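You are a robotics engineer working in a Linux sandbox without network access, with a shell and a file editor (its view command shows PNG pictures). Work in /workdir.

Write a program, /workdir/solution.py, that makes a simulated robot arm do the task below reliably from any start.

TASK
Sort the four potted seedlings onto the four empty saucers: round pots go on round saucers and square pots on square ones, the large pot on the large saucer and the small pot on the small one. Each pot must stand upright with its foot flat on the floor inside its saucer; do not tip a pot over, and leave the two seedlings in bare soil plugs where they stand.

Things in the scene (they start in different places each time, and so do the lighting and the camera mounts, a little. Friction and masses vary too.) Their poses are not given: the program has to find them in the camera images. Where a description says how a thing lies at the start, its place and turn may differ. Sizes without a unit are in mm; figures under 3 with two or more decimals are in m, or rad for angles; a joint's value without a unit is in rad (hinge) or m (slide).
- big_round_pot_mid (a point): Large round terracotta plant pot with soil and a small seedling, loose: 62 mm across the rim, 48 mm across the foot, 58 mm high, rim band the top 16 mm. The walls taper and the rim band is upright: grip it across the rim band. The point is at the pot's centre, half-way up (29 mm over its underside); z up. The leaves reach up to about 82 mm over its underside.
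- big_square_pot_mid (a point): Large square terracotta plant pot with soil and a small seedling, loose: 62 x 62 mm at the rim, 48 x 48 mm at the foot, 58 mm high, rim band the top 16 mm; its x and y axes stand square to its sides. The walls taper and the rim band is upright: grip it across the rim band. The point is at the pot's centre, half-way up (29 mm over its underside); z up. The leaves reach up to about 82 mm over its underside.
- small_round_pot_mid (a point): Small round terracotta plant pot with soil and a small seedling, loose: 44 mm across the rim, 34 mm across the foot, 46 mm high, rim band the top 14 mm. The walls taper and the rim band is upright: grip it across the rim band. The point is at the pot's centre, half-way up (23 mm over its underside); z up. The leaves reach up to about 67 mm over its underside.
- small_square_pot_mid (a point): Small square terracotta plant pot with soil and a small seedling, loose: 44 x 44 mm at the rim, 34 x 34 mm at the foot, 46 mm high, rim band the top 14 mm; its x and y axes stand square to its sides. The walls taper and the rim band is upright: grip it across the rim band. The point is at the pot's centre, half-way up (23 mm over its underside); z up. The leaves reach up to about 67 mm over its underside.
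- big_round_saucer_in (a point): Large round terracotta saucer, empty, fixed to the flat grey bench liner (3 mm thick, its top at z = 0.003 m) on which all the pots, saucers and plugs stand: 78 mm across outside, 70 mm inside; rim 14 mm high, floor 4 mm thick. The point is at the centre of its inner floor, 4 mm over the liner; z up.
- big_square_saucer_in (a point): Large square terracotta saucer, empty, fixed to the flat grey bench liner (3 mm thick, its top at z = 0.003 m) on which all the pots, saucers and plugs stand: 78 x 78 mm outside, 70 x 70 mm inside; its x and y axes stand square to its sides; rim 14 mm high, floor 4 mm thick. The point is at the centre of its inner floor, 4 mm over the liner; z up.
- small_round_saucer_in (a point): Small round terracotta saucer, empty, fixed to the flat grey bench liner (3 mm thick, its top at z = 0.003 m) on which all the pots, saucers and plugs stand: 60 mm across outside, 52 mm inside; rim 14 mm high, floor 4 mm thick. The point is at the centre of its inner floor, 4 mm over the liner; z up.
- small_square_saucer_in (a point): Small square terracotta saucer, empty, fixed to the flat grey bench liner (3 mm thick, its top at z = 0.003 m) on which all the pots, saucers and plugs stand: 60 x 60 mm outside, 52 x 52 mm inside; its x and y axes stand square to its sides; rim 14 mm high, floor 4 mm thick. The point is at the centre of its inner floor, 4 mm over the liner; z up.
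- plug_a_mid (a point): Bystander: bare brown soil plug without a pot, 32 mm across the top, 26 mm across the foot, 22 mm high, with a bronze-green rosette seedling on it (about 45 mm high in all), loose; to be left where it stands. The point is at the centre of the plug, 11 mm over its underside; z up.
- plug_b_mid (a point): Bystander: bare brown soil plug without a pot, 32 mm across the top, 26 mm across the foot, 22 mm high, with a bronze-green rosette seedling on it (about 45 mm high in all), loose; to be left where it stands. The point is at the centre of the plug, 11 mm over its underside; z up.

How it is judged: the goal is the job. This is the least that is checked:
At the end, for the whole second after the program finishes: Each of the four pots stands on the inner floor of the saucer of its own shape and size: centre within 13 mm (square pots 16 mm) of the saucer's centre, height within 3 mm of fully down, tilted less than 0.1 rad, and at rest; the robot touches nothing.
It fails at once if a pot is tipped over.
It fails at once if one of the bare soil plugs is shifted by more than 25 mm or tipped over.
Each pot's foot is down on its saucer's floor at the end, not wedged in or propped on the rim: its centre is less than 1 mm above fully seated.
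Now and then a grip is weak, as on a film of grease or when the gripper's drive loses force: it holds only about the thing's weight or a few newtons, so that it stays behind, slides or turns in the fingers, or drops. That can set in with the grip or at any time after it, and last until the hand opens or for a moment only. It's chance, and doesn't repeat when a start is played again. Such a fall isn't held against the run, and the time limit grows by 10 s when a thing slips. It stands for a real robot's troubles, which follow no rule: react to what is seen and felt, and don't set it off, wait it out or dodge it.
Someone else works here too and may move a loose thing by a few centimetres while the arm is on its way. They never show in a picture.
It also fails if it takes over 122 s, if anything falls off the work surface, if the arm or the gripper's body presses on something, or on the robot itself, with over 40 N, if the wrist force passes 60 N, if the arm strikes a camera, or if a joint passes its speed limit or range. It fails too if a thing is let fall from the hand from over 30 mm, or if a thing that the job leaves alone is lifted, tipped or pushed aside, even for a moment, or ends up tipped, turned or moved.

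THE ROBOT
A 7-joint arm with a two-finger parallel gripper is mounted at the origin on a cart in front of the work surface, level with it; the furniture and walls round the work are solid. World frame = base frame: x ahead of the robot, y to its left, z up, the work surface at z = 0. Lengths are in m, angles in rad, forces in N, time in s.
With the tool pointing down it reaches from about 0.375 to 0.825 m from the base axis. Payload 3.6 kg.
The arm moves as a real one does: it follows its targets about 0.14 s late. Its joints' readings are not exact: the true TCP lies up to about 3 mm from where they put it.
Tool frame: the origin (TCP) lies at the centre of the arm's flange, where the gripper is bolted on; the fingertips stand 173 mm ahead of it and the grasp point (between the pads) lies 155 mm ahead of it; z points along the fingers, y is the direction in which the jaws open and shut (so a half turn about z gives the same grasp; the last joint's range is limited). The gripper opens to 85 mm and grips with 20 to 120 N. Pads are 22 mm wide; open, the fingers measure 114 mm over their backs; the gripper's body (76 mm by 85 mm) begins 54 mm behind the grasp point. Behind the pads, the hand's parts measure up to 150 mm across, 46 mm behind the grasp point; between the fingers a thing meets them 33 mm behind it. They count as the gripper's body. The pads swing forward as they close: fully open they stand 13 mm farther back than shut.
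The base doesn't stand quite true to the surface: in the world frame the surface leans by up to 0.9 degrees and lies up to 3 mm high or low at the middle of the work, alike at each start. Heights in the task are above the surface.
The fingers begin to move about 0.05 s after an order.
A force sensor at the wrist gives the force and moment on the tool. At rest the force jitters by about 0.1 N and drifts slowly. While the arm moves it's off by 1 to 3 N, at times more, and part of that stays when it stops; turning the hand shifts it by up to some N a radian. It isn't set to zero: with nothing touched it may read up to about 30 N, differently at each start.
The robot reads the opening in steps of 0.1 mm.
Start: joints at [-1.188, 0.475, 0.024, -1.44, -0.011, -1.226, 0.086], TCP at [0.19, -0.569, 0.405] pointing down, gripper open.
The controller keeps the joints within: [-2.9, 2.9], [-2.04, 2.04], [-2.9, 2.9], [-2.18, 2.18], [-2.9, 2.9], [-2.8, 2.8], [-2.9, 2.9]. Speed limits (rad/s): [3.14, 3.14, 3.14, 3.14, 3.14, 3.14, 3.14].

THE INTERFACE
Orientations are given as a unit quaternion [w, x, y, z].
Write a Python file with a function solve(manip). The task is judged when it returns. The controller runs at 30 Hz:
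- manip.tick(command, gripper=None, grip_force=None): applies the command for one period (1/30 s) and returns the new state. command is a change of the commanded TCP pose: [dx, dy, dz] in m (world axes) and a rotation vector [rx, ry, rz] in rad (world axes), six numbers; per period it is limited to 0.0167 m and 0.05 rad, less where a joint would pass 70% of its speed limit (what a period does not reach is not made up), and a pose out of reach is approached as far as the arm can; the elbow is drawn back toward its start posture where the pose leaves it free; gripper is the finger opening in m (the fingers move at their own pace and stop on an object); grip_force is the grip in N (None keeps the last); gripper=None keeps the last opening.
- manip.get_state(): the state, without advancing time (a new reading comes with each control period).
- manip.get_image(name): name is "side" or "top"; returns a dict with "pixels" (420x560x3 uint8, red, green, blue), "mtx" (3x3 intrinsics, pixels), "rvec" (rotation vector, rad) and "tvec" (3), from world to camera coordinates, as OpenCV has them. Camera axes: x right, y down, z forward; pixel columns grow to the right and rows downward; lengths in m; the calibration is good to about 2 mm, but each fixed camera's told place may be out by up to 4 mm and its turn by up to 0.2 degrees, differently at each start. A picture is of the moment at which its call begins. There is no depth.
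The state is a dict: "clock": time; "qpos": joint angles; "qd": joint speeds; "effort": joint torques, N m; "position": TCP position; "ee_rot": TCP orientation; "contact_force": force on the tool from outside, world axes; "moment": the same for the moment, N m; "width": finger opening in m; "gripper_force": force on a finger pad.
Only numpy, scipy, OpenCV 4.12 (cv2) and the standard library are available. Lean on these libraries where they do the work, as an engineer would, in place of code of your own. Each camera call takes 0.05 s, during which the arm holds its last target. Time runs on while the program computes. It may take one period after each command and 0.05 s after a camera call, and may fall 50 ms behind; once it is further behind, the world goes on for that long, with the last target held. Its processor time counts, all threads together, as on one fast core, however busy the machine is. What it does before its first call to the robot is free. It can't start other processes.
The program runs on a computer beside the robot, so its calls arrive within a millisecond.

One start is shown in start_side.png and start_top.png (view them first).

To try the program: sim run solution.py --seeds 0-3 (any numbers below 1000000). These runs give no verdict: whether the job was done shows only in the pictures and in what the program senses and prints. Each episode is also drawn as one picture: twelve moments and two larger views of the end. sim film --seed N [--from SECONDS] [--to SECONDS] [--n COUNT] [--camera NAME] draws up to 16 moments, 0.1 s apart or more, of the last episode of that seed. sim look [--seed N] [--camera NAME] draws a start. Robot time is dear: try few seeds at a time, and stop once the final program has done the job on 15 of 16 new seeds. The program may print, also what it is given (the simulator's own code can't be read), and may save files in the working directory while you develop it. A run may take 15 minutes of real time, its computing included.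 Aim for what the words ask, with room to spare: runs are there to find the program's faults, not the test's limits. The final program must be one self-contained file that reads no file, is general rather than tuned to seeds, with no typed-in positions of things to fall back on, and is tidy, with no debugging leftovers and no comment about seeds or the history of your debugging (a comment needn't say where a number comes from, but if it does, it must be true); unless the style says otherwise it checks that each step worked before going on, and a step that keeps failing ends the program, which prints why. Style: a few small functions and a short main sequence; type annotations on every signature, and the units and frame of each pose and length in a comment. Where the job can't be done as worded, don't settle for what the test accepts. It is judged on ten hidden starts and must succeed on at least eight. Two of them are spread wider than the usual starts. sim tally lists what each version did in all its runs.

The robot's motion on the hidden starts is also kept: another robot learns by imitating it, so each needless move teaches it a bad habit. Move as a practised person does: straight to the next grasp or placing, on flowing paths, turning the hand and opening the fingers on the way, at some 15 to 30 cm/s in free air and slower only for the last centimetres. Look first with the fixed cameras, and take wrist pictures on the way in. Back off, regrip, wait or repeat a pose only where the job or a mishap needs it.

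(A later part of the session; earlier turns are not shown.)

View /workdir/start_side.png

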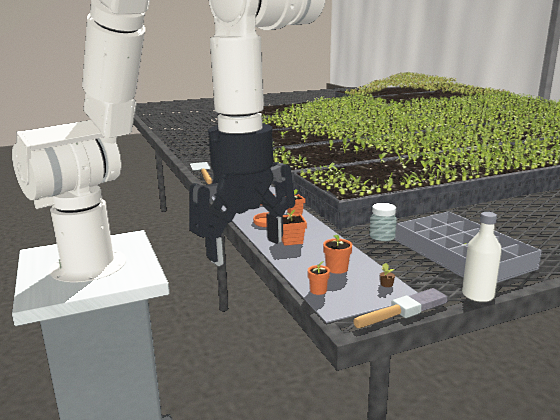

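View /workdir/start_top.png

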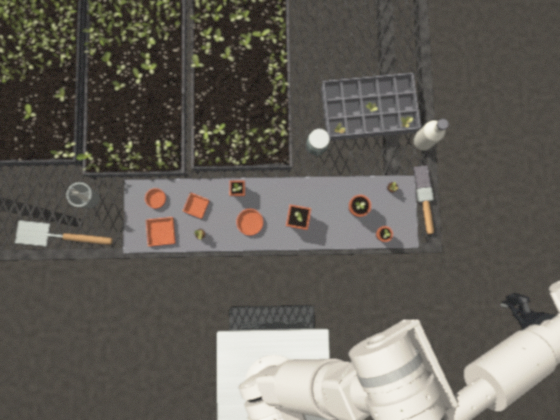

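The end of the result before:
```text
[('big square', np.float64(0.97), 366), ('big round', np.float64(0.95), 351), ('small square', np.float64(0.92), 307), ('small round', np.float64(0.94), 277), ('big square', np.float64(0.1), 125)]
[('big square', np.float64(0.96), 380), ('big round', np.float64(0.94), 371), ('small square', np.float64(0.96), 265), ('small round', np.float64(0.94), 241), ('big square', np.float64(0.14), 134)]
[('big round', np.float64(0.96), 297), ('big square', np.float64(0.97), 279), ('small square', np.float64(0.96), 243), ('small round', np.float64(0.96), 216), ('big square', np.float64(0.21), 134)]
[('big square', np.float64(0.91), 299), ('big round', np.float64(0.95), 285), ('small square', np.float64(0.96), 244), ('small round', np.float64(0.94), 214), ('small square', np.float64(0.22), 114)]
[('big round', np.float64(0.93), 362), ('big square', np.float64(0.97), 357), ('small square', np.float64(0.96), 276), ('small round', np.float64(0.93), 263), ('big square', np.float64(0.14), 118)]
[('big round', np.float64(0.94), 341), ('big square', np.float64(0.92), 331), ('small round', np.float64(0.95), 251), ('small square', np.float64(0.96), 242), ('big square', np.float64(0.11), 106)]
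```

```bash
cd /workdir; sim run t1.py --seeds 0-1; ls data pics
```

```text
seed 0: ran (37.52 s, 0.33 s of it while the program computed)
  peaks (forces smoothed over 0.04 s; joint_speed as a share of its limit): {'wrist_N': 18.95, 'joint_speed': 0.39}
  printed:
    [('big round s', array([ 0.5228, -0.0528]), np.float64(0.0)), ('big square s', array([ 0.5003, -0.339 ]), np.float64(0.38)), ('small round s', array([0.5098, 0.3131]), np.float64(0.0)), ('small square s', array([ 0.4496, -0.2231]), np.float64(1.48)), ('small round', array([0.548 , 0.2414]), np.float64(0.0)), ('small square', array([ 0.5456, -0.1566]), np.float64(-0.01)), ('big round', array([0.4537, 0.1279]), np.float64(0.0)), ('big square', array([0.4444, 0.0327]), np.float64(-0.0))]
    big round 5.5167 width 0.06075 33.75319182872772
      touch [ 0.523 -0.053] [0.454 0.128] 0.002947968114277128 0.06075
    big square 12.45 width 0.061290000000000004 35.37804186344147
      touch [ 0.5   -0.339] [0.444 0.033] 0.0045465871950037436 0.061290000000000004
    small round 21.9667 width 0.042795 31.195051074028015
      touch [0.51  0.313] [0.548 0.241] 0.0014054226473802119 0.042795
    small square 30.05 width 0.043335 32.675817757844925
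      touch [ 0.45  -0.223] [ 0.546 -0.157] 0.0026802093329500627 0.043335
    big square [ 2.4 -2.4]
seed 1: ran (39.67 s, 0.23 s of it while the program computed)
  peaks (forces smoothed over 0.04 s; joint_speed as a share of its limit): {'wrist_N': 21.2, 'joint_speed': 0.55}
  printed:
    [('big round s', array([ 0.5342, -0.2837]), np.float64(0.0)), ('big square s', array([ 0.4412, -0.157 ]), np.float64(-0.18)), ('small round s', array([ 0.5368, -0.0408]), np.float64(0.0)), ('small square s', array([ 0.4583, -0.3634]), np.float64(-0.31)), ('small round', array([0.4449, 0.082 ]), np.float64(0.0)), ('small square', array([ 0.532 , -0.1883]), np.float64(0.68)), ('big round', array([0.4318, 0.3428]), np.float64(0.0)), ('big square', array([0.5387, 0.2242]), np.float64(0.28))]
    big round 6.3917 width 0.06075 33.16955208778381
      touch [ 0.534 -0.284] [0.432 0.343] 0.006423125281630627 0.060615
    big square 16.4417 width 0.061155 36.01206600666046
      touch [ 0.441 -0.157] [0.539 0.224] 0.00542653960805194 0.061155
    small round 24.6583 width 0.042795 30.97574293613434
      touch [ 0.537 -0.041] [0.445 0.082] 0.002432124059780206 0.042795
    small square 31.6917 width 0.043875 9.608579333871603
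      touch [ 0.458 -0.363] [ 0.532 -0.188] 0.005398676506817735 0.0432
    big round [6.5 4.6]
    big square [0.6 3.9]
    small square [0.2 1.3]
seed 0 drawn, picture: /workdir/pics/film_8_0.png
seed 1 drawn, picture: /workdir/pics/film_8_1.png
2 run
data:
p0.pkl
p1.pkl
p2.pkl
p3.pkl
p4.pkl
p5.pkl
r13733188.pkl
r13738791.pkl

pics:
a.png
b.png
film_8_0.png
film_8_1.png
look_1.png
look_2.png
look_3.png
look_4.png
```

View /workdir/pics/film_8_0.png

```bash
cd /workdir; python3 -c "import matplotlib" ; cat > an.py <<'E'
import pickle,sys,numpy as np
np.set_printoptions(precision=2,suppress=True,linewidth=200)
log,ims=pickle.load(open(sys.argv[1],'rb'))
a,b=float(sys.argv[2]),float(sys.argv[3])
f0=log[0]['contact_force'];m0=log[0]['moment']
for s in log:
    if a<=s['clock']<=b: print(f"{s['clock']:.2f} {s['tag'][:8]:8}",(s['position']-[0,0,.155])*1e3,(s['cmd']-s['position'])*1e3,s['contact_force']-f0,(s['moment']-m0)*10,f"{s['w']*1e3:.0f} {s['width']*1e3:.1f} {s['gripper_force']:.1f}")
E
python3 an.py data/r13733188.pkl 4 10.3; python3 an.py data/r13738791.pkl 30.8 36.5
```

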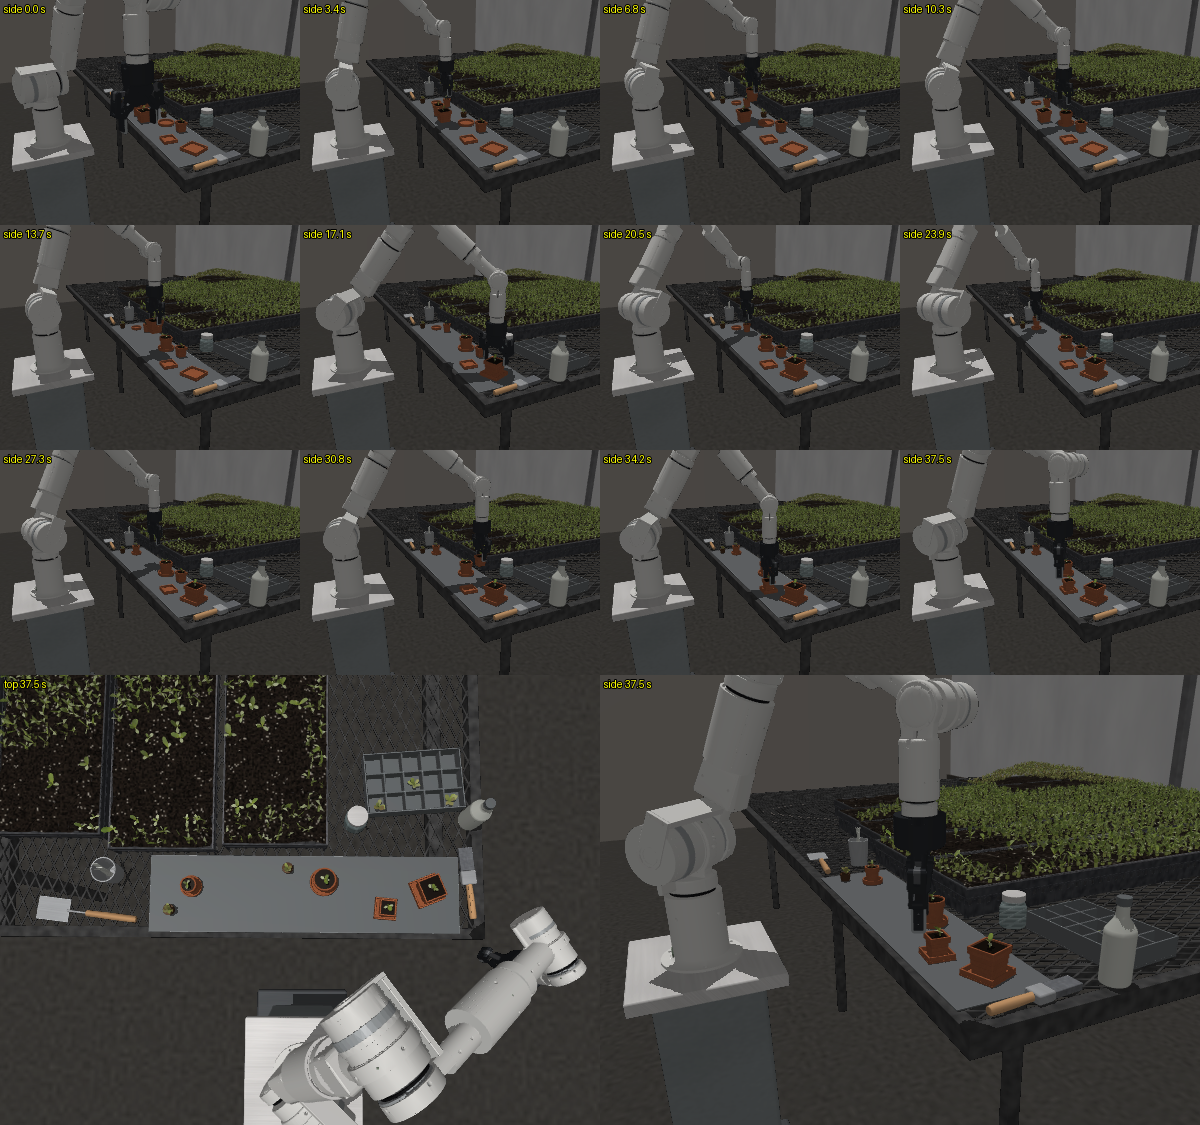

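```text
4.02 approach [454.76 128.9  101.75] [ -1.1   -0.99 -19.7 ] [-4.59 -0.78  1.11] [-2.    0.03 -0.9 ] 85 85.0 0.0
4.05 approach [454.74 129.    96.64] [ -1.08  -1.1  -21.17] [-4.56 -1.96 -0.94] [-2.22  0.42 -0.94] 85 85.0 0.0
4.08 approach [454.57 128.83  92.3 ] [ -0.91  -0.92 -19.75] [-4.47 -2.85  0.23] [-2.41  0.33 -0.98] 85 85.0 0.0
4.17 approach [454.34 128.22  82.38] [ -0.68  -0.32 -12.54] [-5.03 -2.79 -0.9 ] [-2.33  0.38 -1.01] 85 85.0 0.0
4.20 approach [454.44 127.9   79.66] [ -0.78   0.   -14.09] [-4.46 -2.39  0.29] [-2.37  0.34 -1.03] 85 85.0 0.0
4.23 approach [454.67 127.52  77.13] [ -1.01   0.38 -13.12] [-4.39 -2.67  0.6 ] [-2.41  0.13 -1.01] 85 85.0 0.0
4.27 approach [454.84 127.1   74.35] [ -1.18   0.8  -11.74] [-4.24 -2.47  0.13] [-2.34  0.08 -1.01] 85 85.0 0.0
4.30 approach [454.91 126.56  71.67] [ -1.25   1.34 -10.29] [-4.5  -2.15 -0.07] [-2.46  0.23 -0.97] 85 85.0 0.0
4.33 approach [455.03 125.92  69.33] [-1.37  1.98 -9.04] [-5.13 -1.99 -0.34] [-2.37  0.45 -1.  ] 85 85.0 0.0
4.37 approach [455.21 125.25  67.35] [-1.55  2.65 -7.99] [-4.8  -2.24 -0.74] [-2.55  0.11 -1.  ] 85 85.0 0.0
4.45 approach [455.09 125.07  63.66] [-1.43  2.84 -5.08] [-4.39 -2.07 -0.65] [-2.58  0.29 -1.01] 85 85.0 0.0
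4.48 approach [454.96 125.62  62.74] [-1.3   2.28 -5.57] [-4.71 -2.07 -0.22] [-2.54  0.3  -1.04] 85 85.0 0.0
4.52 approach [454.84 126.44  61.89] [-1.18  1.46 -4.88] [-4.52 -2.35 -0.09] [-2.58  0.17 -1.  ] 85 85.0 0.0
4.55 approach [454.69 127.18  60.98] [-1.03  0.73 -3.98] [-4.11 -1.49 -0.27] [-2.29  0.15 -0.98] 85 85.0 0.0
4.58 close    [454.47 127.63  60.22] [-0.81  0.28 -3.22] [-4.31 -1.91 -0.17] [-2.29  0.18 -1.05] 85 85.0 0.0
4.62 close    [454.18 127.84  59.59] [-0.52  0.06 -2.59] [-4.88 -2.24 -0.22] [-2.3   0.34 -0.98] 85 85.0 0.0
4.65 close    [453.9  127.87  59.11] [-0.24  0.03 -2.11] [-4.49 -1.86 -0.19] [-2.31  0.25 -1.01] 85 85.0 0.0
4.68 close    [453.62 127.75  58.74] [ 0.04  0.15 -1.74] [-5.05 -2.55  0.32] [-2.36  0.19 -1.03] 85 85.0 0.0
4.72 close    [453.33 127.58  58.44] [ 0.33  0.33 -1.44] [-4.74 -2.09  0.07] [-2.4   0.24 -0.98] 85 85.0 0.0
4.75 close    [453.04 127.36  58.18] [ 0.62  0.54 -1.18] [-4.74 -2.48  0.35] [-2.37  0.21 -1.03] 0 85.0 0.0
4.78 close    [452.8  127.11  58.  ] [ 0.86  0.79 -1.  ] [-4.96 -2.23 -0.47] [-2.4   0.33 -0.99] 0 83.6 0.0
4.82 close    [452.8  126.91  57.97] [ 0.86  0.99 -0.97] [-5.1  -2.19 -0.25] [-2.48  0.49 -1.  ] 0 79.4 0.0
4.85 close    [453.02 126.75  58.03] [ 0.64  1.15 -1.03] [-4.79 -2.53 -0.17] [-2.43  0.32 -1.  ] 0 75.1 0.0
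4.88 close    [453.28 126.65  58.12] [ 0.38  1.25 -1.12] [-4.54 -2.52  0.03] [-2.64  0.13 -1.02] 0 70.5 0.0
4.92 close    [453.45 126.76  58.2 ] [ 0.21  1.14 -1.2 ] [-4.45 -1.91  0.09] [-2.43  0.12 -1.03] 0 65.9 0.0
4.95 close    [453.64 126.98  58.35] [ 0.02  0.93 -1.35] [-5.4  -2.1  25.83] [-0.59  4.01 -1.56] 0 61.2 22.0
4.98 close    [454.05 127.2   58.62] [-0.39  0.71 -1.62] [-3.43 -1.42  5.32] [-3.99  1.31 -1.11] 0 60.8 33.9
5.02 close    [454.08 127.23  58.65] [-0.42  0.68 -1.65] [-4.57 -2.22  1.67] [-2.99 -0.11 -0.98] 0 60.8 33.6
5.05 close    [454.1  127.21  58.64] [-0.44  0.7  -1.64] [-5.04 -1.91  2.53] [-2.49  0.57 -0.97] 0 60.8 33.5
5.08 close    [454.11 127.23  58.64] [-0.45  0.67 -1.64] [-4.64 -2.22  2.2 ] [-3.23  0.18 -1.05] 0 60.8 33.5
5.12 close    [454.13 127.24  58.65] [-0.47  0.67 -1.65] [-4.75 -2.2   2.23] [-3.17  0.2  -1.  ] 0 60.8 33.5
5.15 close    [454.15 127.25  58.65] [-0.49  0.66 -1.65] [-4.8  -2.24  2.07] [-3.26  0.16 -1.02] 0 60.8 33.5
5.18 close    [454.15 127.25  58.64] [-0.49  0.65 -1.64] [-5.   -2.34  2.72] [-3.77  1.06 -1.  ] 0 60.8 33.5
5.22 close    [454.15 127.25  58.64] [-0.49  0.65 -1.64] [-5.4  -2.71  3.43] [-4.09  1.56 -0.99] 0 60.8 33.5
5.25 close    [454.16 127.25  58.64] [-0.5   0.65 -1.64] [-5.83 -3.06  3.58] [-4.34  1.98 -1.03] 0 60.8 33.6
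5.28 close    [454.16 127.25  58.64] [-0.5   0.66 -1.64] [-5.77 -2.87  3.85] [-4.65  2.48 -1.  ] 0 60.8 33.6
5.32 close    [454.16 127.25  58.64] [-0.5   0.66 -1.64] [-6.3  -3.09  4.28] [-4.9   2.93 -0.97] 0 60.8 33.6
5.35 close    [454.16 127.25  58.64] [-0.5   0.66 -1.64] [-6.18 -2.87  4.85] [-5.19  3.24 -1.  ] 0 60.8 33.7
5.38 close    [454.17 127.25  58.64] [-0.51  0.65 -1.64] [-6.2  -3.06  4.67] [-5.24  3.35 -1.09] 0 60.8 33.7
5.42 close    [454.19 127.26  58.64] [-0.53  0.64 -1.64] [-6.64 -3.27  4.86] [-5.7   3.89 -1.14] 0 60.8 33.7
5.45 close    [454.19 127.25  58.64] [-0.53  0.65 -1.64] [-6.94 -3.41  5.38] [-5.88  4.37 -1.16] 0 60.8 33.7
5.48 close    [454.2  127.26  58.64] [-0.55  0.64 -1.64] [-6.67 -3.32  5.1 ] [-5.73  4.   -1.19] 0 60.8 33.8
5.52 close    [454.23 127.28  58.64] [-0.57  0.63 -1.64] [-6.93 -3.57  5.23] [-5.9   4.09 -1.24] 0 60.8 33.8
5.55 carry    [454.23 127.28  58.64] [-0.57  0.63 -1.13] [-6.86 -3.61  5.68] [-6.06  4.4  -1.26] 0 60.8 33.8
5.58 carry    [454.22 127.27  58.65] [-0.56  0.63 -0.11] [-6.37 -3.53  3.68] [-5.71  3.26 -1.2 ] 0 60.8 33.7
5.62 carry    [454.27 127.35  58.71] [-0.61  0.55  1.36] [-4.98 -2.49 -1.  ] [-3.13  0.48 -1.01] 0 60.8 33.2
5.65 carry    [454.28 127.56  58.93] [-0.62  0.34  3.2 ] [-4.91 -1.94 -1.47] [-2.28  0.1  -0.98] 0 60.8 33.2
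5.68 carry    [454.25 127.7   59.23] [-0.59  0.21  5.46] [-4.32 -1.96 -1.17] [-2.37  0.1  -1.01] 0 60.8 33.2
5.72 carry    [454.18 127.71  59.56] [-0.52  0.19  8.21] [-4.37 -2.33 -2.18] [-2.38 -0.03 -1.03] 0 60.8 33.2
5.75 carry    [454.03 127.63  60.52] [-0.37  0.28 10.84] [-4.6  -2.49 -2.37] [-2.4   0.2  -1.02] 0 60.8 33.2
5.78 carry    [453.95 127.55  62.39] [-0.29  0.35 13.07] [-4.67 -2.84 -2.01] [-2.49  0.3  -0.99] 0 60.8 33.2
5.87 carry    [454.28 127.61  69.53] [-0.62  0.3  10.55] [-4.28 -2.7  -0.73] [-2.4  -0.04 -1.02] 0 60.8 33.2
5.90 carry    [454.46 127.69  72.11] [-0.8   0.21 18.74] [-4.49 -2.93 -1.32] [-2.46  0.05 -1.07] 0 60.8 33.2
5.93 carry    [454.52 127.72  75.17] [-0.86  0.18 21.83] [-3.75 -1.63 -3.02] [-2.34  0.06 -1.04] 0 60.8 33.2
5.97 carry    [454.52 127.7   79.84] [-0.86  0.2  23.83] [-3.82 -2.26 -1.45] [-2.46  0.24 -1.02] 0 60.8 33.2
6.00 carry    [454.57 127.68  85.53] [-0.91  0.23 31.47] [-3.68 -1.57 -1.39] [-2.42  0.19 -1.05] 0 60.8 33.2
6.03 carry    [454.62 127.68  91.96] [-0.96  0.22 25.04] [-4.36 -2.05 -2.8 ] [-2.33  0.06 -1.07] 0 60.8 33.2
6.07 carry    [454.67 127.65  99.33] [-0.78 -0.35 23.82] [-4.72 -1.48 -0.13] [-2.47  0.17 -1.02] 0 60.8 33.2
6.15 carry    [454.88 127.73 114.32] [-0.53 -1.62 14.48] [-4.66 -2.05  0.4 ] [-2.43  0.08 -1.02] 0 60.8 33.2
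6.18 carry    [454.87 127.81 118.28] [ 2.22 -8.88 24.36] [-4.73 -2.14 -0.82] [-2.36 -0.02 -1.06] 0 60.8 33.2
6.22 carry    [454.82 127.75 122.42] [  3.65 -12.42  23.81] [-4.94 -2.9  -3.33] [-1.99  0.12 -1.04] 0 60.8 33.2
6.25 carry    [454.92 127.32 128.17] [  5.15 -16.18  21.14] [-5.68 -2.22 -1.77] [-2.16  0.31 -1.01] 0 60.8 33.2
6.28 carry    [455.43 126.48 134.29] [  6.48 -20.13  17.58] [-7.89  1.06 -0.86] [ 0.57  1.93 -1.03] 0 60.8 33.2
6.32 carry    [457.07 123.51 139.77] [  6.91 -22.54  14.16] [-5.87 -1.89  0.07] [-1.49  0.41 -0.97] 0 60.8 33.2
6.35 carry    [458.97 119.42 144.33] [  7.29 -24.44  11.13] [-4.94 -2.22  0.04] [-2.29  0.   -1.02] 0 60.8 33.2
6.43 carry    [463.52 108.1  152.02] [  5.27 -19.7    4.47] [-5.06 -2.26 -1.09] [-2.5   0.   -0.99] 0 60.8 33.2
6.47 carry    [465.02 103.48 153.72] [  9.49 -30.06   3.28] [-5.36 -2.49 -1.03] [-2.42  0.19 -0.97] 0 60.8 33.2
6.50 carry    [466.52  98.86 155.03] [ 13.9  -40.84   1.97] [-5.76 -2.22 -1.94] [-2.35  0.31 -0.98] 0 60.8 33.2
6.53 carry    [468.3   93.71 156.55] [ 12.17 -35.85   0.45] [-9.42  1.69 -1.63] [ 1.5   3.59 -1.  ] 0 60.8 33.2
6.57 carry    [471.75  85.44 158.23] [ 11.7  -35.36  -1.23] [-5.85 -2.9  -1.07] [-2.04  0.16 -1.04] 0 60.8 33.2
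6.60 carry    [475.42  76.22 159.3 ] [ 11.01 -33.93  -2.3 ] [-4.97 -2.89 -1.45] [-2.59 -0.03 -0.95] 0 60.8 33.2
6.63 carry    [478.84  67.07 159.93] [ 10.57 -32.56  -2.93] [-4.23 -2.12 -1.22] [-2.41 -0.56 -1.04] 0 60.8 33.2
6.72 carry    [485.43  45.29 160.66] [  6.96 -18.56  -3.66] [-3.15 -6.82 -0.45] [-5.98 -0.5  -1.01] 0 60.8 33.2
6.75 carry    [487.    39.79 160.76] [ 11.29 -28.47  -3.76] [-4.34 -3.54 -1.22] [-3.56  0.05 -0.98] 0 60.8 33.2
6.78 carry    [488.72  35.86 160.68] [ 15.46 -39.95  -3.68] [-6.99 -3.03 -1.79] [-2.95  2.1  -1.  ] 0 60.8 33.2
6.82 carry    [491.8   31.66 160.61] [ 15.31 -43.37  -3.85] [-5.14 -2.74 -2.14] [-2.71  0.94 -0.94] 0 60.8 33.2
6.85 carry    [495.83  25.17 160.7 ] [ 13.85 -43.6   -4.49] [-4.23  3.39 -0.14] [ 2.76  0.95 -0.95] 0 60.8 33.2
6.88 carry    [500.35  14.52 160.7 ] [ 11.67 -39.08  -5.34] [-3.54 -2.74  0.25] [-2.98 -0.07 -1.01] 0 60.8 33.2
6.92 carry    [504.24   3.52 160.6 ] [  9.9  -33.6   -6.41] [-5.04 -2.05 -0.17] [-2.53 -0.54 -0.99] 0 60.8 33.2
7.00 carry    [510.18 -21.51 159.6 ] [  5.84 -13.49  -6.88] [-4.37 -6.06 -1.06] [-5.84  0.11 -1.01] 0 60.8 33.2
7.03 carry    [511.51 -25.95 158.97] [  7.59 -17.1  -10.11] [-3.99 -6.36 -0.64] [-5.83  0.17 -0.85] 0 60.8 33.2
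7.07 carry    [513.01 -28.54 157.88] [  7.29 -17.63 -11.42] [-6.49 -2.94 -0.28] [-3.07  2.03 -0.96] 0 60.8 33.2
7.10 carry    [515.27 -31.07 156.18] [  6.   -17.62 -12.41] [-4.22 -3.13 -0.61] [-3.93  0.04 -1.02] 0 60.8 33.2
7.13 carry    [517.37 -33.99 154.2 ] [  4.64 -16.63 -13.44] [-5.   -1.69 -0.28] [-2.28  0.11 -1.03] 0 60.8 33.2
7.17 carry    [519.26 -37.09 151.85] [  3.25 -14.86 -14.4 ] [-3.04 -1.02 -0.29] [-2.16 -1.19 -1.01] 0 60.8 33.2
7.20 carry    [520.63 -40.34 149.15] [  2.16 -12.34 -15.33] [-4.52 -1.77 -1.09] [-2.19 -0.08 -1.05] 0 60.8 33.2
7.28 carry    [522.4  -48.87 141.65] [  0.44  -3.95 -11.77] [-4.47 -1.96 -2.66] [-2.26  0.24 -1.02] 0 60.8 33.2
7.32 carry    [522.81 -52.38 139.51] [  0.03  -0.44 -21.63] [-4.11 -2.4  -1.54] [-2.85  0.14 -0.97] 0 60.8 33.2
7.35 carry    [523.17 -55.12 137.36] [ -0.33   2.31 -23.47] [-4.08 -3.84  1.09] [-3.95  0.15 -1.06] 0 60.8 33.2
7.38 carry    [523.78 -56.08 133.44] [ -0.94   3.26 -23.55] [-4.46 -3.72  0.02] [-3.9  -0.06 -1.  ] 0 60.8 33.2
7.42 carry    [524.41 -55.52 128.24] [ -1.56   2.7  -22.35] [-5.28 -3.01 -1.39] [-3.48  0.09 -1.05] 0 60.8 33.2
7.45 carry    [524.93 -53.94 123.04] [ -2.08   1.12 -20.91] [-4.66  2.26 -2.16] [ 1.1   0.02 -1.03] 0 60.8 33.2
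7.48 carry    [525.24 -52.73 118.29] [ -2.4   -0.08 -19.61] [-4.42 -1.1  -1.94] [-1.99  0.03 -0.99] 0 60.8 33.2
7.57 carry    [525.35 -50.64 108.09] [ -2.51  -2.17 -12.56] [-4.24 -1.12 -2.93] [-1.87 -0.   -1.02] 0 60.8 33.2
7.60 carry    [525.14 -50.8  105.28] [ -2.3   -2.02 -15.12] [-4.65 -1.33 -2.12] [-1.85  0.24 -1.03] 0 60.8 33.2
7.63 carry    [524.95 -51.49 102.69] [ -2.11  -1.32 -14.75] [-4.9  -2.1  -1.01] [-2.44  0.29 -1.01] 0 60.8 33.2
7.67 carry    [524.77 -52.18  99.63] [ -1.93  -0.64 -13.61] [-4.93 -1.95 -2.04] [-2.4   0.04 -1.07] 0 60.8 33.2
7.70 carry    [524.51 -52.85  96.45] [ -1.67   0.03 -12.03] [-4.74 -1.68 -2.24] [-2.34  0.18 -1.06] 0 60.8 33.2
7.73 carry    [524.21 -53.62  93.56] [ -1.37   0.81 -10.44] [-4.9  -1.31 -1.74] [-2.27  0.27 -0.95] 0 60.8 33.2
7.77 carry    [523.96 -54.5   91.07] [-1.11  1.69 -8.94] [-4.87 -1.7  -1.79] [-2.24  0.19 -0.98] 0 60.8 33.2
7.85 carry    [523.44 -56.93  86.6 ] [-0.59  4.11 -5.54] [-4.43 -3.68 -1.8 ] [-3.82  0.18 -1.01] 0 60.8 33.2
7.88 carry    [523.3  -56.75  85.58] [-0.45  3.93 -4.58] [-4.66 -2.47 -1.08] [-2.69  0.29 -0.99] 0 60.8 33.2
7.92 lower    [523.26 -56.15  84.71] [-0.42  3.33 -3.71] [-4.79 -1.01 -1.32] [-2.19  0.22 -1.03] 0 60.8 33.2
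7.95 lower    [523.28 -55.66  84.03] [-0.44  2.84 -3.03] [-4.71 -1.81 -1.68] [-2.29  0.24 -1.02] 0 60.8 33.2
7.98 lower    [523.33 -55.29  83.58] [-0.49  2.47 -2.58] [-4.82 -2.25 -1.8 ] [-2.38  0.17 -1.01] 0 60.8 33.2
8.02 lower    [523.39 -54.95  83.31] [-0.54  2.14 -2.31] [-4.7  -2.36 -1.44] [-2.36  0.19 -0.98] 0 60.8 33.2
8.05 lower    [523.42 -54.66  83.14] [-0.58  1.84 -2.14] [-4.54 -1.74 -1.8 ] [-2.38  0.13 -1.08] 0 60.8 33.2
8.08 lower    [523.45 -54.39  83.03] [-0.61  1.57 -2.7 ] [-4.38 -1.91 -1.47] [-2.32  0.1  -0.99] 0 60.8 33.2
8.12 lower    [523.48 -54.15  82.93] [-0.64  1.33 -3.26] [-4.79 -1.88 -1.24] [-2.37  0.2  -1.06] 0 60.8 33.2
8.15 lower    [523.54 -53.93  82.72] [-0.7   1.11 -3.72] [-4.79 -1.99 -1.25] [-2.43  0.18 -1.01] 0 60.8 33.2
8.18 lower    [523.62 -53.75  82.39] [-0.77  0.93 -4.05] [-4.43 -2.02 -1.16] [-2.44  0.08 -1.  ] 0 60.8 33.2
8.22 lower    [523.61 -53.6   81.88] [-0.77  0.78 -4.21] [-4.86 -2.01 -1.1 ] [-2.4   0.12 -1.02] 0 60.8 33.2
8.25 lower    [523.56 -53.47  81.28] [-0.72  0.65 -4.28] [-4.66 -2.42 -1.17] [-2.41  0.3  -0.96] 0 60.8 33.2
8.28 lower    [523.54 -53.37  80.64] [-0.7   0.55 -4.31] [-4.65 -2.09 -1.53] [-2.46  0.19 -1.02] 0 60.8 33.2
8.32 lower    [523.53 -53.3   79.99] [-0.69  0.48 -4.32] [-4.75 -2.09 -1.24] [-2.49  0.26 -0.97] 0 60.8 33.2
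8.35 lower    [523.53 -53.23  79.32] [-0.69  0.42 -4.32] [-5.03 -2.58 -0.89] [-2.43  0.23 -1.01] 0 60.8 33.2
8.38 lower    [523.52 -53.2   78.65] [-0.68  0.38 -4.31] [-4.94 -2.14 -1.17] [-2.42  0.22 -0.95] 0 60.8 33.2
8.42 lower    [523.53 -53.16  77.97] [-0.68  0.34 -4.3 ] [-4.82 -2.11 -1.27] [-2.46  0.27 -1.  ] 0 60.8 33.2
8.45 lower    [523.53 -53.14  77.29] [-0.68  0.32 -4.29] [-4.92 -2.03 -1.1 ] [-2.34  0.18 -0.99] 0 60.8 33.2
8.48 lower    [523.53 -53.13  76.63] [-0.69  0.31 -4.29] [-4.66 -2.24 -1.18] [-2.49  0.2  -1.06] 0 60.8 33.2
8.52 lower    [523.53 -53.13  75.95] [-0.68  0.31 -4.28] [-4.85 -1.9  -1.58] [-2.42  0.19 -0.96] 0 60.8 33.2
8.55 lower    [523.53 -53.13  75.28] [-0.68  0.31 -4.28] [-4.68 -2.13 -1.63] [-2.38  0.18 -0.99] 0 60.8 33.2
8.58 lower    [523.53 -53.13  74.61] [-0.69  0.31 -4.28] [-4.61 -1.84 -1.73] [-2.5   0.19 -1.02] 0 60.8 33.2
8.62 lower    [523.53 -53.14  73.94] [-0.68  0.32 -4.27] [-4.72 -2.71 -1.62] [-2.47  0.24 -1.05] 0 60.8 33.2
8.65 lower    [523.53 -53.15  73.27] [-0.68  0.33 -4.27] [-4.64 -2.77 -1.83] [-2.46  0.2  -1.  ] 0 60.8 33.2
8.68 lower    [523.53 -53.15  72.61] [-0.68  0.34 -4.27] [-4.74 -2.28 -1.76] [-2.42  0.21 -1.02] 0 60.8 33.2
8.72 lower    [523.53 -53.16  71.94] [-0.69  0.35 -4.28] [-4.57 -2.24 -1.09] [-2.46  0.21 -1.01] 0 60.8 33.2
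8.75 lower    [523.52 -53.17  71.27] [-0.68  0.35 -4.27] [-4.4  -2.   -1.53] [-2.38  0.2  -1.09] 0 60.8 33.2
8.78 lower    [523.52 -53.18  70.6 ] [-0.68  0.36 -4.27] [-4.08 -1.95 -1.57] [-2.43  0.16 -1.02] 0 60.8 33.2
8.82 lower    [523.52 -53.18  69.94] [-0.68  0.37 -4.27] [-4.81 -1.88 -1.96] [-2.37  0.22 -1.01] 0 60.8 33.2
8.85 lower    [523.53 -53.18  69.27] [-0.68  0.37 -4.27] [-4.82 -1.91 -1.77] [-2.34  0.21 -0.96] 0 60.8 33.2
8.88 lower    [523.52 -53.19  68.61] [-0.68  0.38 -4.27] [-4.76 -2.05 -1.72] [-2.4   0.15 -1.  ] 0 60.8 33.2
8.92 lower    [523.52 -53.2   67.94] [-0.68  0.38 -4.27] [-4.86 -2.14 -1.28] [-2.42  0.21 -0.95] 0 60.8 33.2
8.95 lower    [523.52 -53.2   67.27] [-0.68  0.38 -4.27] [-5.33 -2.3  -1.53] [-2.43  0.23 -1.  ] 0 60.8 33.2
8.98 lower    [523.52 -53.21  66.61] [-0.68  0.39 -4.28] [-4.91 -2.41 -1.05] [-2.45  0.28 -1.  ] 0 60.8 33.2
9.02 lower    [523.52 -53.21  65.95] [-0.68  0.39 -4.28] [-4.79 -2.21 -1.22] [-2.47  0.33 -0.98] 0 60.8 33.2
< truncated lines 137-197 >
...ose    [ 532.35 -188.53   46.14] [-0.33  0.22 -1.14] [-0.04  4.7  -0.35] [-1.16  0.38 -1.35] 0 43.9 9.6
31.69 close    [ 532.35 -188.54   46.15] [-0.33  0.22 -1.15] [-0.37  4.92 -0.52] [-1.03  0.57 -1.34] 0 43.9 9.6
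31.73 carry    [ 532.36 -188.53   46.16] [-0.34  0.22 -0.65] [-0.35  4.73 -0.53] [-0.96  0.72 -1.34] 0 43.9 9.6
31.76 carry    [ 532.36 -188.54   46.21] [-0.35  0.23  0.33] [ 0.01  5.12 -0.66] [-0.96  0.71 -1.31] 0 43.9 9.6
31.79 carry    [ 532.38 -188.55   46.36] [-0.36  0.24  1.72] [-0.24  4.84 -0.42] [-0.97  0.71 -1.32] 0 43.9 9.5
31.82 carry    [ 532.42 -188.56   46.53] [-0.4   0.25  3.6 ] [-0.26  4.93 -0.55] [-0.94  0.5  -1.27] 0 43.9 9.5
31.86 carry    [ 532.4  -188.56   46.73] [-0.38  0.25  5.96] [-0.51  4.77 -0.57] [-0.9   0.57 -1.28] 0 43.9 9.4
31.89 carry    [ 532.34 -188.55   47.04] [-0.33  0.24  8.73] [ 0.15  5.05 -1.33] [-1.07  0.53 -1.28] 0 43.9 9.3
31.93 carry    [ 532.2  -188.51   47.93] [-0.18  0.19 11.43] [-0.2   4.88 -2.13] [-0.9   0.79 -1.24] 0 43.9 9.1
31.96 carry    [ 532.13 -188.49   49.78] [-0.11  0.18 13.69] [-0.41  5.53 -1.42] [-0.72  0.85 -1.27] 0 43.2 38.6
32.04 carry    [ 532.36 -188.62   57.11] [-0.34  0.3  10.96] [-0.13  4.82 -0.34] [-0.84  0.86 -1.29] 0 43.2 38.6
32.08 carry    [ 532.55 -188.67   59.82] [-0.53  0.36 19.03] [-0.29  5.08 -2.01] [-0.97  0.68 -1.39] 0 43.2 38.6
32.11 carry    [ 532.52 -188.63   62.89] [-0.5   0.32 22.11] [ 0.17  4.98 -3.1 ] [-0.97  0.44 -1.34] 0 43.2 38.6
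32.14 carry    [ 532.27 -188.54   67.5 ] [-0.25  0.23 24.17] [ 0.09  5.04 -3.24] [-0.74  0.85 -1.3 ] 0 43.2 38.6
32.17 carry    [ 532.12 -188.53   73.32] [-0.1   0.22 25.01] [-0.26  4.44 -1.92] [-0.82  0.82 -1.41] 0 43.2 38.6
32.21 carry    [ 532.07 -188.56   79.59] [-0.06  0.25 25.41] [-0.95  4.85 -1.05] [-0.83  0.9  -1.36] 0 43.2 38.6
32.24 carry    [ 532.13 -188.59   86.04] [-0.36 -0.31 25.12] [-1.07  4.41 -0.93] [-0.89  0.74 -1.31] 0 43.2 38.6
32.33 carry    [ 532.42 -188.82  101.51] [-1.89 -3.03 20.41] [-0.49  5.23  0.46] [-0.99  0.71 -1.32] 0 43.2 38.6
32.36 carry    [ 532.55 -188.89  106.13] [-4.26 -8.29 24.51] [-0.6   5.63 -0.79] [-0.59  0.6  -1.31] 0 43.2 38.6
32.39 carry    [ 532.46 -189.11  111.2 ] [ -5.66 -11.61  23.03] [ 1.48  5.02 -3.48] [-1.01 -0.33 -1.34] 0 43.2 38.6
32.42 carry    [ 532.07 -189.43  117.33] [ -7.02 -15.42  19.98] [-0.47  6.01 -2.04] [-0.81  0.81 -1.32] 0 43.2 38.6
32.46 carry    [ 531.69 -189.98  123.38] [ -8.62 -19.6   16.49] [ 0.09  9.13 -0.09] [ 2.08  0.11 -1.22] 0 43.2 38.6
32.49 carry    [ 530.74 -192.65  128.62] [ -9.91 -22.25  13.3 ] [-0.16  7.17 -0.31] [ 0.45  0.32 -1.22] 0 43.2 38.6
32.52 carry    [ 529.22 -196.83  132.97] [-10.88 -23.97  10.49] [ 0.47  5.21 -0.32] [-0.58  0.51 -1.27] 0 43.2 38.6
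32.61 carry    [ 524.38 -208.43  140.45] [ -8.78 -18.88   4.04] [-0.03  4.9  -0.5 ] [-0.94  0.69 -1.33] 0 43.2 38.6
32.64 carry    [ 522.36 -213.18  142.11] [-12.97 -28.9    2.89] [ 0.23  4.99 -1.36] [-0.91  0.75 -1.31] 0 43.2 38.6
32.67 carry    [ 520.34 -217.91  143.31] [-14.18 -31.85   1.69] [-0.71  5.22 -0.64] [-0.84  0.81 -1.27] 0 43.2 38.6
32.71 carry    [ 518.37 -222.68  144.25] [-15.45 -34.76   0.75] [-1.01  5.01 -0.81] [-0.84  0.76 -1.25] 0 43.2 38.6
32.74 carry    [ 516.14 -228.4   144.88] [-16.45 -36.72   0.12] [ 0.71  7.81 -0.13] [ 1.72 -0.27 -1.19] 0 43.2 38.6
32.77 carry    [ 513.04 -236.37  145.34] [-19.75 -43.96  -0.34] [-0.51  6.31 -0.75] [-0.84 -0.06 -1.14] 0 43.2 38.6
32.81 carry    [ 509.53 -244.97  145.64] [-16.31 -35.51  -0.64] [-0.04  6.69 -0.12] [-0.48  0.61 -1.21] 0 43.2 38.6
32.89 carry    [ 499.46 -268.06  146.3 ] [ -9.47 -20.1   -1.3 ] [-0.07  6.8   0.22] [-0.73  0.32 -1.14] 0 43.2 38.6
32.92 carry    [ 494.82 -276.54  146.91] [-11.23 -26.83  -1.91] [-2.42  1.44 -1.35] [-5.02  2.35 -1.55] 0 43.2 38.6
32.96 carry    [ 492.02 -281.64  147.38] [-14.83 -36.94  -2.44] [-3.34  3.    0.78] [-3.79  2.82 -1.1 ] 0 43.2 38.7
32.99 carry    [ 490.9  -285.97  147.28] [-16.72 -39.76  -2.72] [-1.14  9.56 -1.06] [ 1.63  0.06 -1.06] 0 43.2 38.7
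33.02 carry    [ 489.59 -291.55  147.96] [-18.1  -40.56  -4.07] [-1.55  7.46  0.2 ] [-0.55  0.53 -1.05] 0 43.2 38.7
33.06 carry    [ 487.03 -299.65  148.64] [-17.98 -38.24  -5.74] [-0.86  7.87 -0.18] [ 1.34 -0.53 -1.03] 0 43.2 38.7
33.09 carry    [ 482.96 -309.91  148.84] [-16.09 -33.17  -7.23] [-1.31  3.29 -0.83] [-1.74 -0.09 -0.87] 0 43.2 38.6
33.17 carry    [ 470.33 -333.94  147.83] [ -5.4  -13.75  -7.83] [-4.1  1.7 -2.3] [-4.6   2.2  -0.98] 0 43.2 38.7
33.21 carry    [ 466.85 -339.36  147.51] [ -5.05 -15.77 -11.64] [-3.86  1.84 -0.97] [-3.87  2.57 -1.01] 0 43.2 38.7
33.24 carry    [ 465.75 -342.12  146.44] [ -5.14 -15.84 -13.09] [-3.36  6.51  1.16] [ 0.42  2.46 -0.94] 0 43.2 38.7
33.27 carry    [ 465.54 -344.65  144.7 ] [ -6.57 -17.2  -17.33] [0.46 7.54 0.31] [ 0.96 -0.58 -0.83] 0 43.2 38.7
33.31 carry    [ 464.98 -347.76  142.42] [ -6.01 -14.09 -15.04] [-0.85  4.71  0.22] [-1.04  0.37 -0.9 ] 0 43.2 38.7
33.34 carry    [ 464.19 -350.95  139.62] [ -5.67 -11.96 -15.69] [-1.66  5.4  -0.85] [-1.08  0.42 -0.82] 0 43.2 38.7
33.38 carry    [ 463.09 -354.2   136.93] [ -4.76  -9.18 -20.76] [-1.82  5.32 -1.83] [-1.11  0.29 -0.86] 0 43.2 38.7
33.46 carry    [ 459.84 -362.24  129.72] [ -1.51  -1.14 -13.54] [-1.8   4.55 -1.32] [-2.35  1.11 -0.79] 0 43.2 38.7
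33.49 carry    [ 459.21 -363.94  126.96] [ -0.88   0.56 -22.79] [-3.05  4.16 -0.88] [-2.52  1.42 -0.84] 0 43.2 38.7
33.52 carry    [ 459.46 -364.1   124.14] [ -1.14   0.72 -23.97] [-3.09  5.79  0.78] [-1.43  0.73 -0.81] 0 43.2 38.7
33.56 carry    [ 460.18 -363.62  119.87] [ -1.85   0.24 -23.69] [-2.94  6.17 -0.11] [-1.61  0.87 -0.84] 0 43.2 38.7
33.59 carry    [ 461.08 -362.75  114.46] [ -2.75  -0.63 -22.22] [-0.64  8.83 -1.4 ] [ 1.49 -1.07 -0.81] 0 43.2 38.7
33.62 carry    [ 461.51 -362.21  109.18] [ -3.18  -1.17 -20.57] [-1.43  6.33 -0.83] [-0.89  0.19 -0.79] 0 43.2 38.7
33.66 carry    [ 461.69 -361.81  104.31] [ -3.36  -1.57 -19.02] [-1.23  6.7  -0.75] [-1.02  0.5  -0.75] 0 43.2 38.7
33.74 carry    [ 461.43 -361.44   93.95] [ -3.1   -1.94 -11.67] [-2.25  6.15 -2.16] [-0.99  0.52 -0.79] 0 43.2 38.7
33.77 carry    [ 461.11 -361.59   91.23] [ -2.78  -1.79 -16.15] [-1.43  5.99 -1.66] [-0.97  0.53 -0.85] 0 43.2 38.7
33.81 carry    [ 460.75 -361.96   88.7 ] [ -2.42  -1.42 -13.63] [-1.68  5.93 -0.32] [-1.15  0.66 -0.79] 0 43.2 38.7
33.84 carry    [ 460.41 -362.38   85.52] [ -2.08  -1.   -12.22] [-1.48  5.91 -0.72] [-1.16  0.4  -0.81] 0 43.2 38.7
33.88 carry    [ 459.95 -362.81   82.4 ] [ -1.63  -0.57 -11.75] [-1.89  5.52 -0.78] [-1.04  0.56 -0.85] 0 43.2 38.7
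33.91 carry    [ 459.44 -363.37   79.79] [-1.11 -0.01 -9.13] [-2.31  5.23 -0.83] [-1.07  0.65 -0.77] 0 43.2 38.7
33.94 carry    [ 458.91 -364.05   77.46] [-0.58  0.67 -7.66] [-1.84  5.44 -1.6 ] [-1.11  0.48 -0.79] 0 43.2 38.7
34.02 carry    [ 457.33 -365.89   73.62] [ 1.    2.51 -4.38] [-2.36  3.93 -1.62] [-1.96  1.02 -0.88] 0 43.2 38.7
34.06 carry    [ 457.11 -366.07   72.83] [ 1.22  2.69 -3.83] [-2.2   4.66 -0.88] [-1.86  1.03 -0.88] 0 43.2 38.7
34.09 lower    [ 457.35 -365.7    72.22] [ 0.98  2.32 -3.22] [-2.13  5.25 -1.01] [-1.18  0.76 -0.88] 0 43.2 38.7
34.12 lower    [ 457.68 -365.31   71.73] [ 0.65  1.94 -2.73] [-1.52  5.35 -1.23] [-1.1   0.48 -0.87] 0 43.2 38.7
34.16 lower    [ 457.93 -365.05   71.39] [ 0.4   1.67 -2.39] [-1.73  5.43 -1.11] [-1.15  0.47 -0.81] 0 43.2 38.7
34.19 lower    [ 458.08 -364.82   71.15] [ 0.25  1.44 -2.15] [-1.78  5.45 -1.08] [-1.21  0.5  -0.83] 0 43.2 38.7
34.23 lower    [ 458.18 -364.6    70.98] [ 0.15  1.22 -1.98] [-2.02  5.42 -0.9 ] [-1.22  0.52 -0.82] 0 43.2 38.7
34.26 lower    [ 458.25 -364.4    70.83] [ 0.08  1.02 -2.5 ] [-1.82  5.38 -0.7 ] [-1.15  0.56 -0.82] 0 43.2 38.7
34.29 lower    [ 458.31 -364.21   70.69] [ 0.02  0.83 -3.02] [-1.86  5.37 -0.6 ] [-1.13  0.55 -0.82] 0 43.2 38.7
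34.33 lower    [ 458.39 -364.05   70.44] [-0.06  0.67 -3.44] [-1.85  5.29 -0.57] [-1.14  0.58 -0.88] 0 43.2 38.7
34.36 lower    [ 458.47 -363.92   70.07] [-0.14  0.54 -3.73] [-1.91  5.19 -0.55] [-1.14  0.62 -0.8 ] 0 43.2 38.7
34.39 lower    [ 458.55 -363.83   69.59] [-0.22  0.45 -3.92] [-2.06  5.38 -0.86] [-1.14  0.58 -0.8 ] 0 43.2 38.7
34.42 lower    [ 458.64 -363.76   69.04] [-0.31  0.38 -4.04] [-1.71  5.33 -1.15] [-1.15  0.56 -0.78] 0 43.2 38.7
34.46 lower    [ 458.73 -363.71   68.45] [-0.4   0.33 -4.12] [-1.83  5.42 -0.79] [-1.09  0.63 -0.76] 0 43.2 38.7
34.49 lower    [ 458.8  -363.69   67.84] [-0.48  0.31 -4.17] [-1.96  5.53 -0.8 ] [-1.13  0.62 -0.82] 0 43.2 38.7
34.52 lower    [ 458.88 -363.68   67.21] [-0.55  0.3  -4.21] [-1.64  5.52 -0.83] [-1.18  0.59 -0.88] 0 43.2 38.7
34.56 lower    [ 458.94 -363.68   66.58] [-0.61  0.3  -4.24] [-1.63  5.43 -0.57] [-1.11  0.59 -0.75] 0 43.2 38.7
34.59 lower    [ 459.   -363.69   65.94] [-0.67  0.31 -4.27] [-1.77  5.34 -0.69] [-1.13  0.55 -0.76] 0 43.2 38.7
34.62 lower    [ 459.06 -363.71   65.31] [-0.73  0.33 -4.31] [-1.74  5.36 -0.19] [-1.14  0.55 -0.81] 0 43.2 38.7
34.66 lower    [ 459.11 -363.74   64.67] [-0.79  0.36 -4.34] [-1.46  5.45 -0.68] [-1.2   0.53 -0.78] 0 43.2 38.7
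34.69 lower    [ 459.17 -363.76   64.04] [-0.84  0.38 -4.37] [-1.87  5.41 -0.71] [-1.15  0.56 -0.72] 0 43.2 38.7
34.73 lower    [ 459.22 -363.8    63.42] [-0.89  0.42 -4.42] [-1.81  5.18 -0.96] [-1.2   0.56 -0.84] 0 43.2 38.7
34.76 lower    [ 459.27 -363.83   62.78] [-0.94  0.45 -4.45] [-2.02  4.86 -0.97] [-1.19  0.55 -0.82] 0 43.2 38.7
34.79 lower    [ 459.31 -363.87   62.15] [-0.98  0.49 -4.48] [-1.85  5.31 -0.86] [-1.24  0.57 -0.84] 0 43.2 38.7
34.83 lower    [ 459.35 -363.9    61.52] [-1.02  0.52 -4.52] [-1.61  5.21 -1.07] [-1.25  0.46 -0.82] 0 43.2 38.7
34.86 lower    [ 459.31 -363.87   60.81] [-0.98  0.49 -4.48] [-1.5   5.11 -1.06] [-1.17  0.55 -0.82] 0 43.2 38.7
34.89 lower    [ 459.24 -363.83   60.09] [-0.91  0.45 -4.42] [-1.65  5.08 -1.17] [-1.14  0.61 -0.81] 0 43.2 38.7
34.92 lower    [ 459.2  -363.81   59.39] [-0.87  0.43 -4.39] [-1.6   5.32 -1.08] [-1.16  0.57 -0.83] 0 43.2 38.7
34.96 lower    [ 459.16 -363.8    58.7 ] [-0.83  0.42 -4.37] [-1.76  5.07 -0.64] [-1.13  0.56 -0.77] 0 43.2 38.7
34.99 lower    [ 459.14 -363.79   58.02] [-0.81  0.41 -4.35] [-1.78  5.01 -0.58] [-1.16  0.63 -0.85] 0 43.2 38.7
35.02 lower    [ 459.13 -363.78   57.34] [-0.8   0.4  -4.34] [-2.    4.9  -0.74] [-1.22  0.59 -0.83] 0 43.2 38.7
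35.06 lower    [ 459.11 -363.77   56.66] [-0.78  0.39 -4.33] [-1.55  5.44 -1.08] [-1.22  0.58 -0.84] 0 43.2 38.7
35.09 lower    [ 459.1  -363.77   55.98] [-0.77  0.39 -4.32] [-1.66  5.39 -0.73] [-1.12  0.55 -0.83] 0 43.2 38.7
35.12 lower    [ 459.08 -363.77   55.31] [-0.75  0.39 -4.31] [-1.54  5.61 -0.69] [-1.16  0.57 -0.78] 0 43.2 38.7
35.16 lower    [ 459.07 -363.76   54.64] [-0.75  0.39 -4.31] [-1.87  5.08 -0.71] [-1.16  0.55 -0.78] 0 43.2 38.7
35.19 lower    [ 459.19 -363.73   54.4 ] [-0.87  0.35 -4.73] [-1.61  6.33  9.43] [ 0.99  2.7  -1.17] 0 43.2 39.9
35.23 open     [ 459.26 -363.63   54.32] [-0.93  0.25  0.08] [-3.34  7.86 16.98] [ 3.33  6.09 -1.27] 0 43.2 40.7
35.26 open     [ 459.28 -363.52   54.33] [-0.95  0.14  0.07] [-2.67  6.15 13.74] [-0.36  4.58 -1.33] 0 43.2 40.3
35.29 open     [ 459.26 -363.49   54.34] [-0.93  0.12  0.06] [-1.57  5.66 12.72] [-1.53  1.88 -1.15] 0 43.2 40.2
35.33 open     [ 459.2  -363.51   54.36] [-0.87  0.13  0.04] [-1.07  5.64 12.52] [-1.27  1.08 -1.07] 0 43.2 40.2
35.36 open     [ 459.15 -363.5    54.36] [-0.82  0.12  0.04] [-0.99  5.77 12.29] [-1.1   0.99 -0.99] 64 43.2 40.2
35.39 open     [ 459.06 -363.45   54.14] [-0.73  0.07  0.26] [-1.53  5.47  0.93] [-1.52  0.51 -0.8 ] 64 44.5 0.0
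35.42 open     [ 458.91 -363.32   53.8 ] [-0.58 -0.06  0.6 ] [-1.13  5.92 -0.54] [-0.97  0.31 -0.81] 64 49.1 0.0
35.46 open     [ 458.62 -363.44   54.23] [-0.29  0.06  0.17] [-1.77  5.52  2.11] [-1.22  0.67 -0.78] 64 54.0 0.0
35.49 open     [ 458.39 -363.44   53.95] [-0.06  0.06  0.45] [-1.77  5.02  0.04] [-1.35  0.51 -0.81] 64 58.9 0.0
35.52 open     [ 458.24 -363.28   54.06] [ 0.09 -0.1   0.33] [-1.5   5.57  0.57] [-1.15  0.68 -0.77] 64 63.0 0.0
35.56 open     [ 458.16 -363.19   54.15] [ 0.17 -0.19  0.24] [-1.5   5.2   0.99] [-1.3   0.53 -0.9 ] 64 63.9 0.0
35.59 open     [ 458.02 -363.05   53.99] [ 0.31 -0.33  0.41] [-1.99  5.57 -0.48] [-1.2   0.61 -0.77] 64 64.0 0.0
35.62 open     [ 457.94 -363.     54.23] [ 0.39 -0.37  0.17] [-1.91  5.37  0.69] [-1.22  0.65 -0.82] 64 64.0 0.0
35.66 open     [ 457.99 -363.05   54.35] [ 0.34 -0.33  0.05] [-1.95  5.51  0.08] [-1.24  0.56 -0.84] 64 64.0 0.0
35.69 open     [ 458.09 -363.12   54.52] [ 0.24 -0.26 -0.12] [-1.8   5.54  0.5 ] [-1.09  0.59 -0.82] 64 64.0 0.0
35.73 open     [ 458.25 -363.23   54.73] [ 0.08 -0.15 -0.33] [-1.86  5.32  0.41] [-1.27  0.5  -0.81] 64 64.0 0.0
35.76 end      [ 458.37 -363.31   54.86] [-0.04 -0.07  0.05] [-1.77  5.48  0.31] [-1.15  0.54 -0.81] 64 64.0 0.0
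35.79 end      [ 458.48 -363.38   55.03] [-0.15 -0.    0.91] [-1.79  5.27  0.57] [-1.24  0.52 -0.77] 64 64.0 0.0
35.83 end      [ 458.54 -363.41   55.18] [-0.21  0.03  2.29] [-1.78  5.72  0.41] [-1.19  0.47 -0.78] 64 64.0 0.0
35.86 end      [ 458.58 -363.43   55.37] [-0.25  0.05  4.15] [-1.92  5.57  0.39] [-1.22  0.54 -0.8 ] 64 64.0 0.0
35.89 end      [ 458.59 -363.44   55.67] [-0.26  0.06  6.42] [-2.03  5.49  0.09] [-1.22  0.45 -0.83] 64 64.0 0.0
35.92 end      [ 458.55 -363.39   56.49] [-0.22  0.01  8.67] [-2.18  5.87  0.19] [-1.11  0.61 -0.74] 64 64.0 0.0
35.96 end      [ 458.56 -363.41   58.07] [-0.23  0.03 10.69] [-2.01  5.43  0.66] [-1.14  0.56 -0.78] 64 64.0 0.0
35.99 end      [ 458.62 -363.46   60.3 ] [-0.29  0.08 12.56] [-2.24  5.18  0.4 ] [-1.22  0.58 -0.77] 64 64.0 0.0
36.08 end      [ 458.9  -363.7    67.79] [-0.57  0.32  9.69] [-1.57  5.53  0.7 ] [-1.26  0.54 -0.82] 64 64.0 0.0
36.11 end      [ 459.06 -363.79   70.4 ] [-0.73  0.41 23.58] [-1.97  4.77 -0.15] [-1.35  0.5  -0.83] 64 64.0 0.0
36.14 end      [ 459.13 -363.77   73.54] [-0.8   0.39 20.86] [-1.63  5.62 -2.04] [-1.11  0.37 -0.8 ] 64 64.0 0.0
36.17 end      [ 459.09 -363.74   78.82] [-0.76  0.36 28.91] [-2.32  5.27 -0.74] [-1.13  0.69 -0.77] 64 64.0 0.0
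36.21 end      [ 459.13 -363.77   85.12] [-0.81  0.39 22.61] [-1.63  5.25 -1.73] [-1.23  0.58 -0.87] 64 64.0 0.0
36.24 end      [ 459.21 -363.85   91.96] [-1.05  0.38 22.15] [-1.97  5.93  0.56] [-1.06  0.6  -0.7 ] 64 64.0 0.0
36.27 end      [ 459.32 -364.01   98.41] [-2.25 -0.06 27.17] [-1.86  5.42  0.48] [-1.3   0.48 -0.82] 64 64.0 0.0
36.36 end      [ 459.04 -364.37  114.04] [-1.97  0.3  11.54] [-1.63  4.78  1.75] [-1.08  0.61 -0.85] 64 64.0 0.0
36.39 end      [ 458.86 -364.64  119.05] [-5.33 -1.37 20.48] [-0.88  3.83  2.16] [-1.36  0.53 -0.8 ] 64 64.0 0.0
36.42 end      [ 458.45 -364.73  122.9 ] [-6.61 -2.2  20.41] [ 0.25  4.72 -0.75] [-1.16 -0.17 -0.85] 64 64.0 0.0
36.46 end      [ 457.31 -364.81  127.57] [-7.41 -3.18 19.1 ] [-1.41  5.2  -0.05] [-1.02  0.51 -0.81] 64 64.0 0.0
36.49 end      [ 455.96 -365.25  133.04] [-8.25 -3.94 16.54] [-1.15  5.21  1.11] [-1.09  0.57 -0.82] 64 64.0 0.0
Traceback (most recent call last):
  File "<string>", line 1, in <module>
    import matplotlib
ModuleNotFoundError: No module named 'matplotlib'
```

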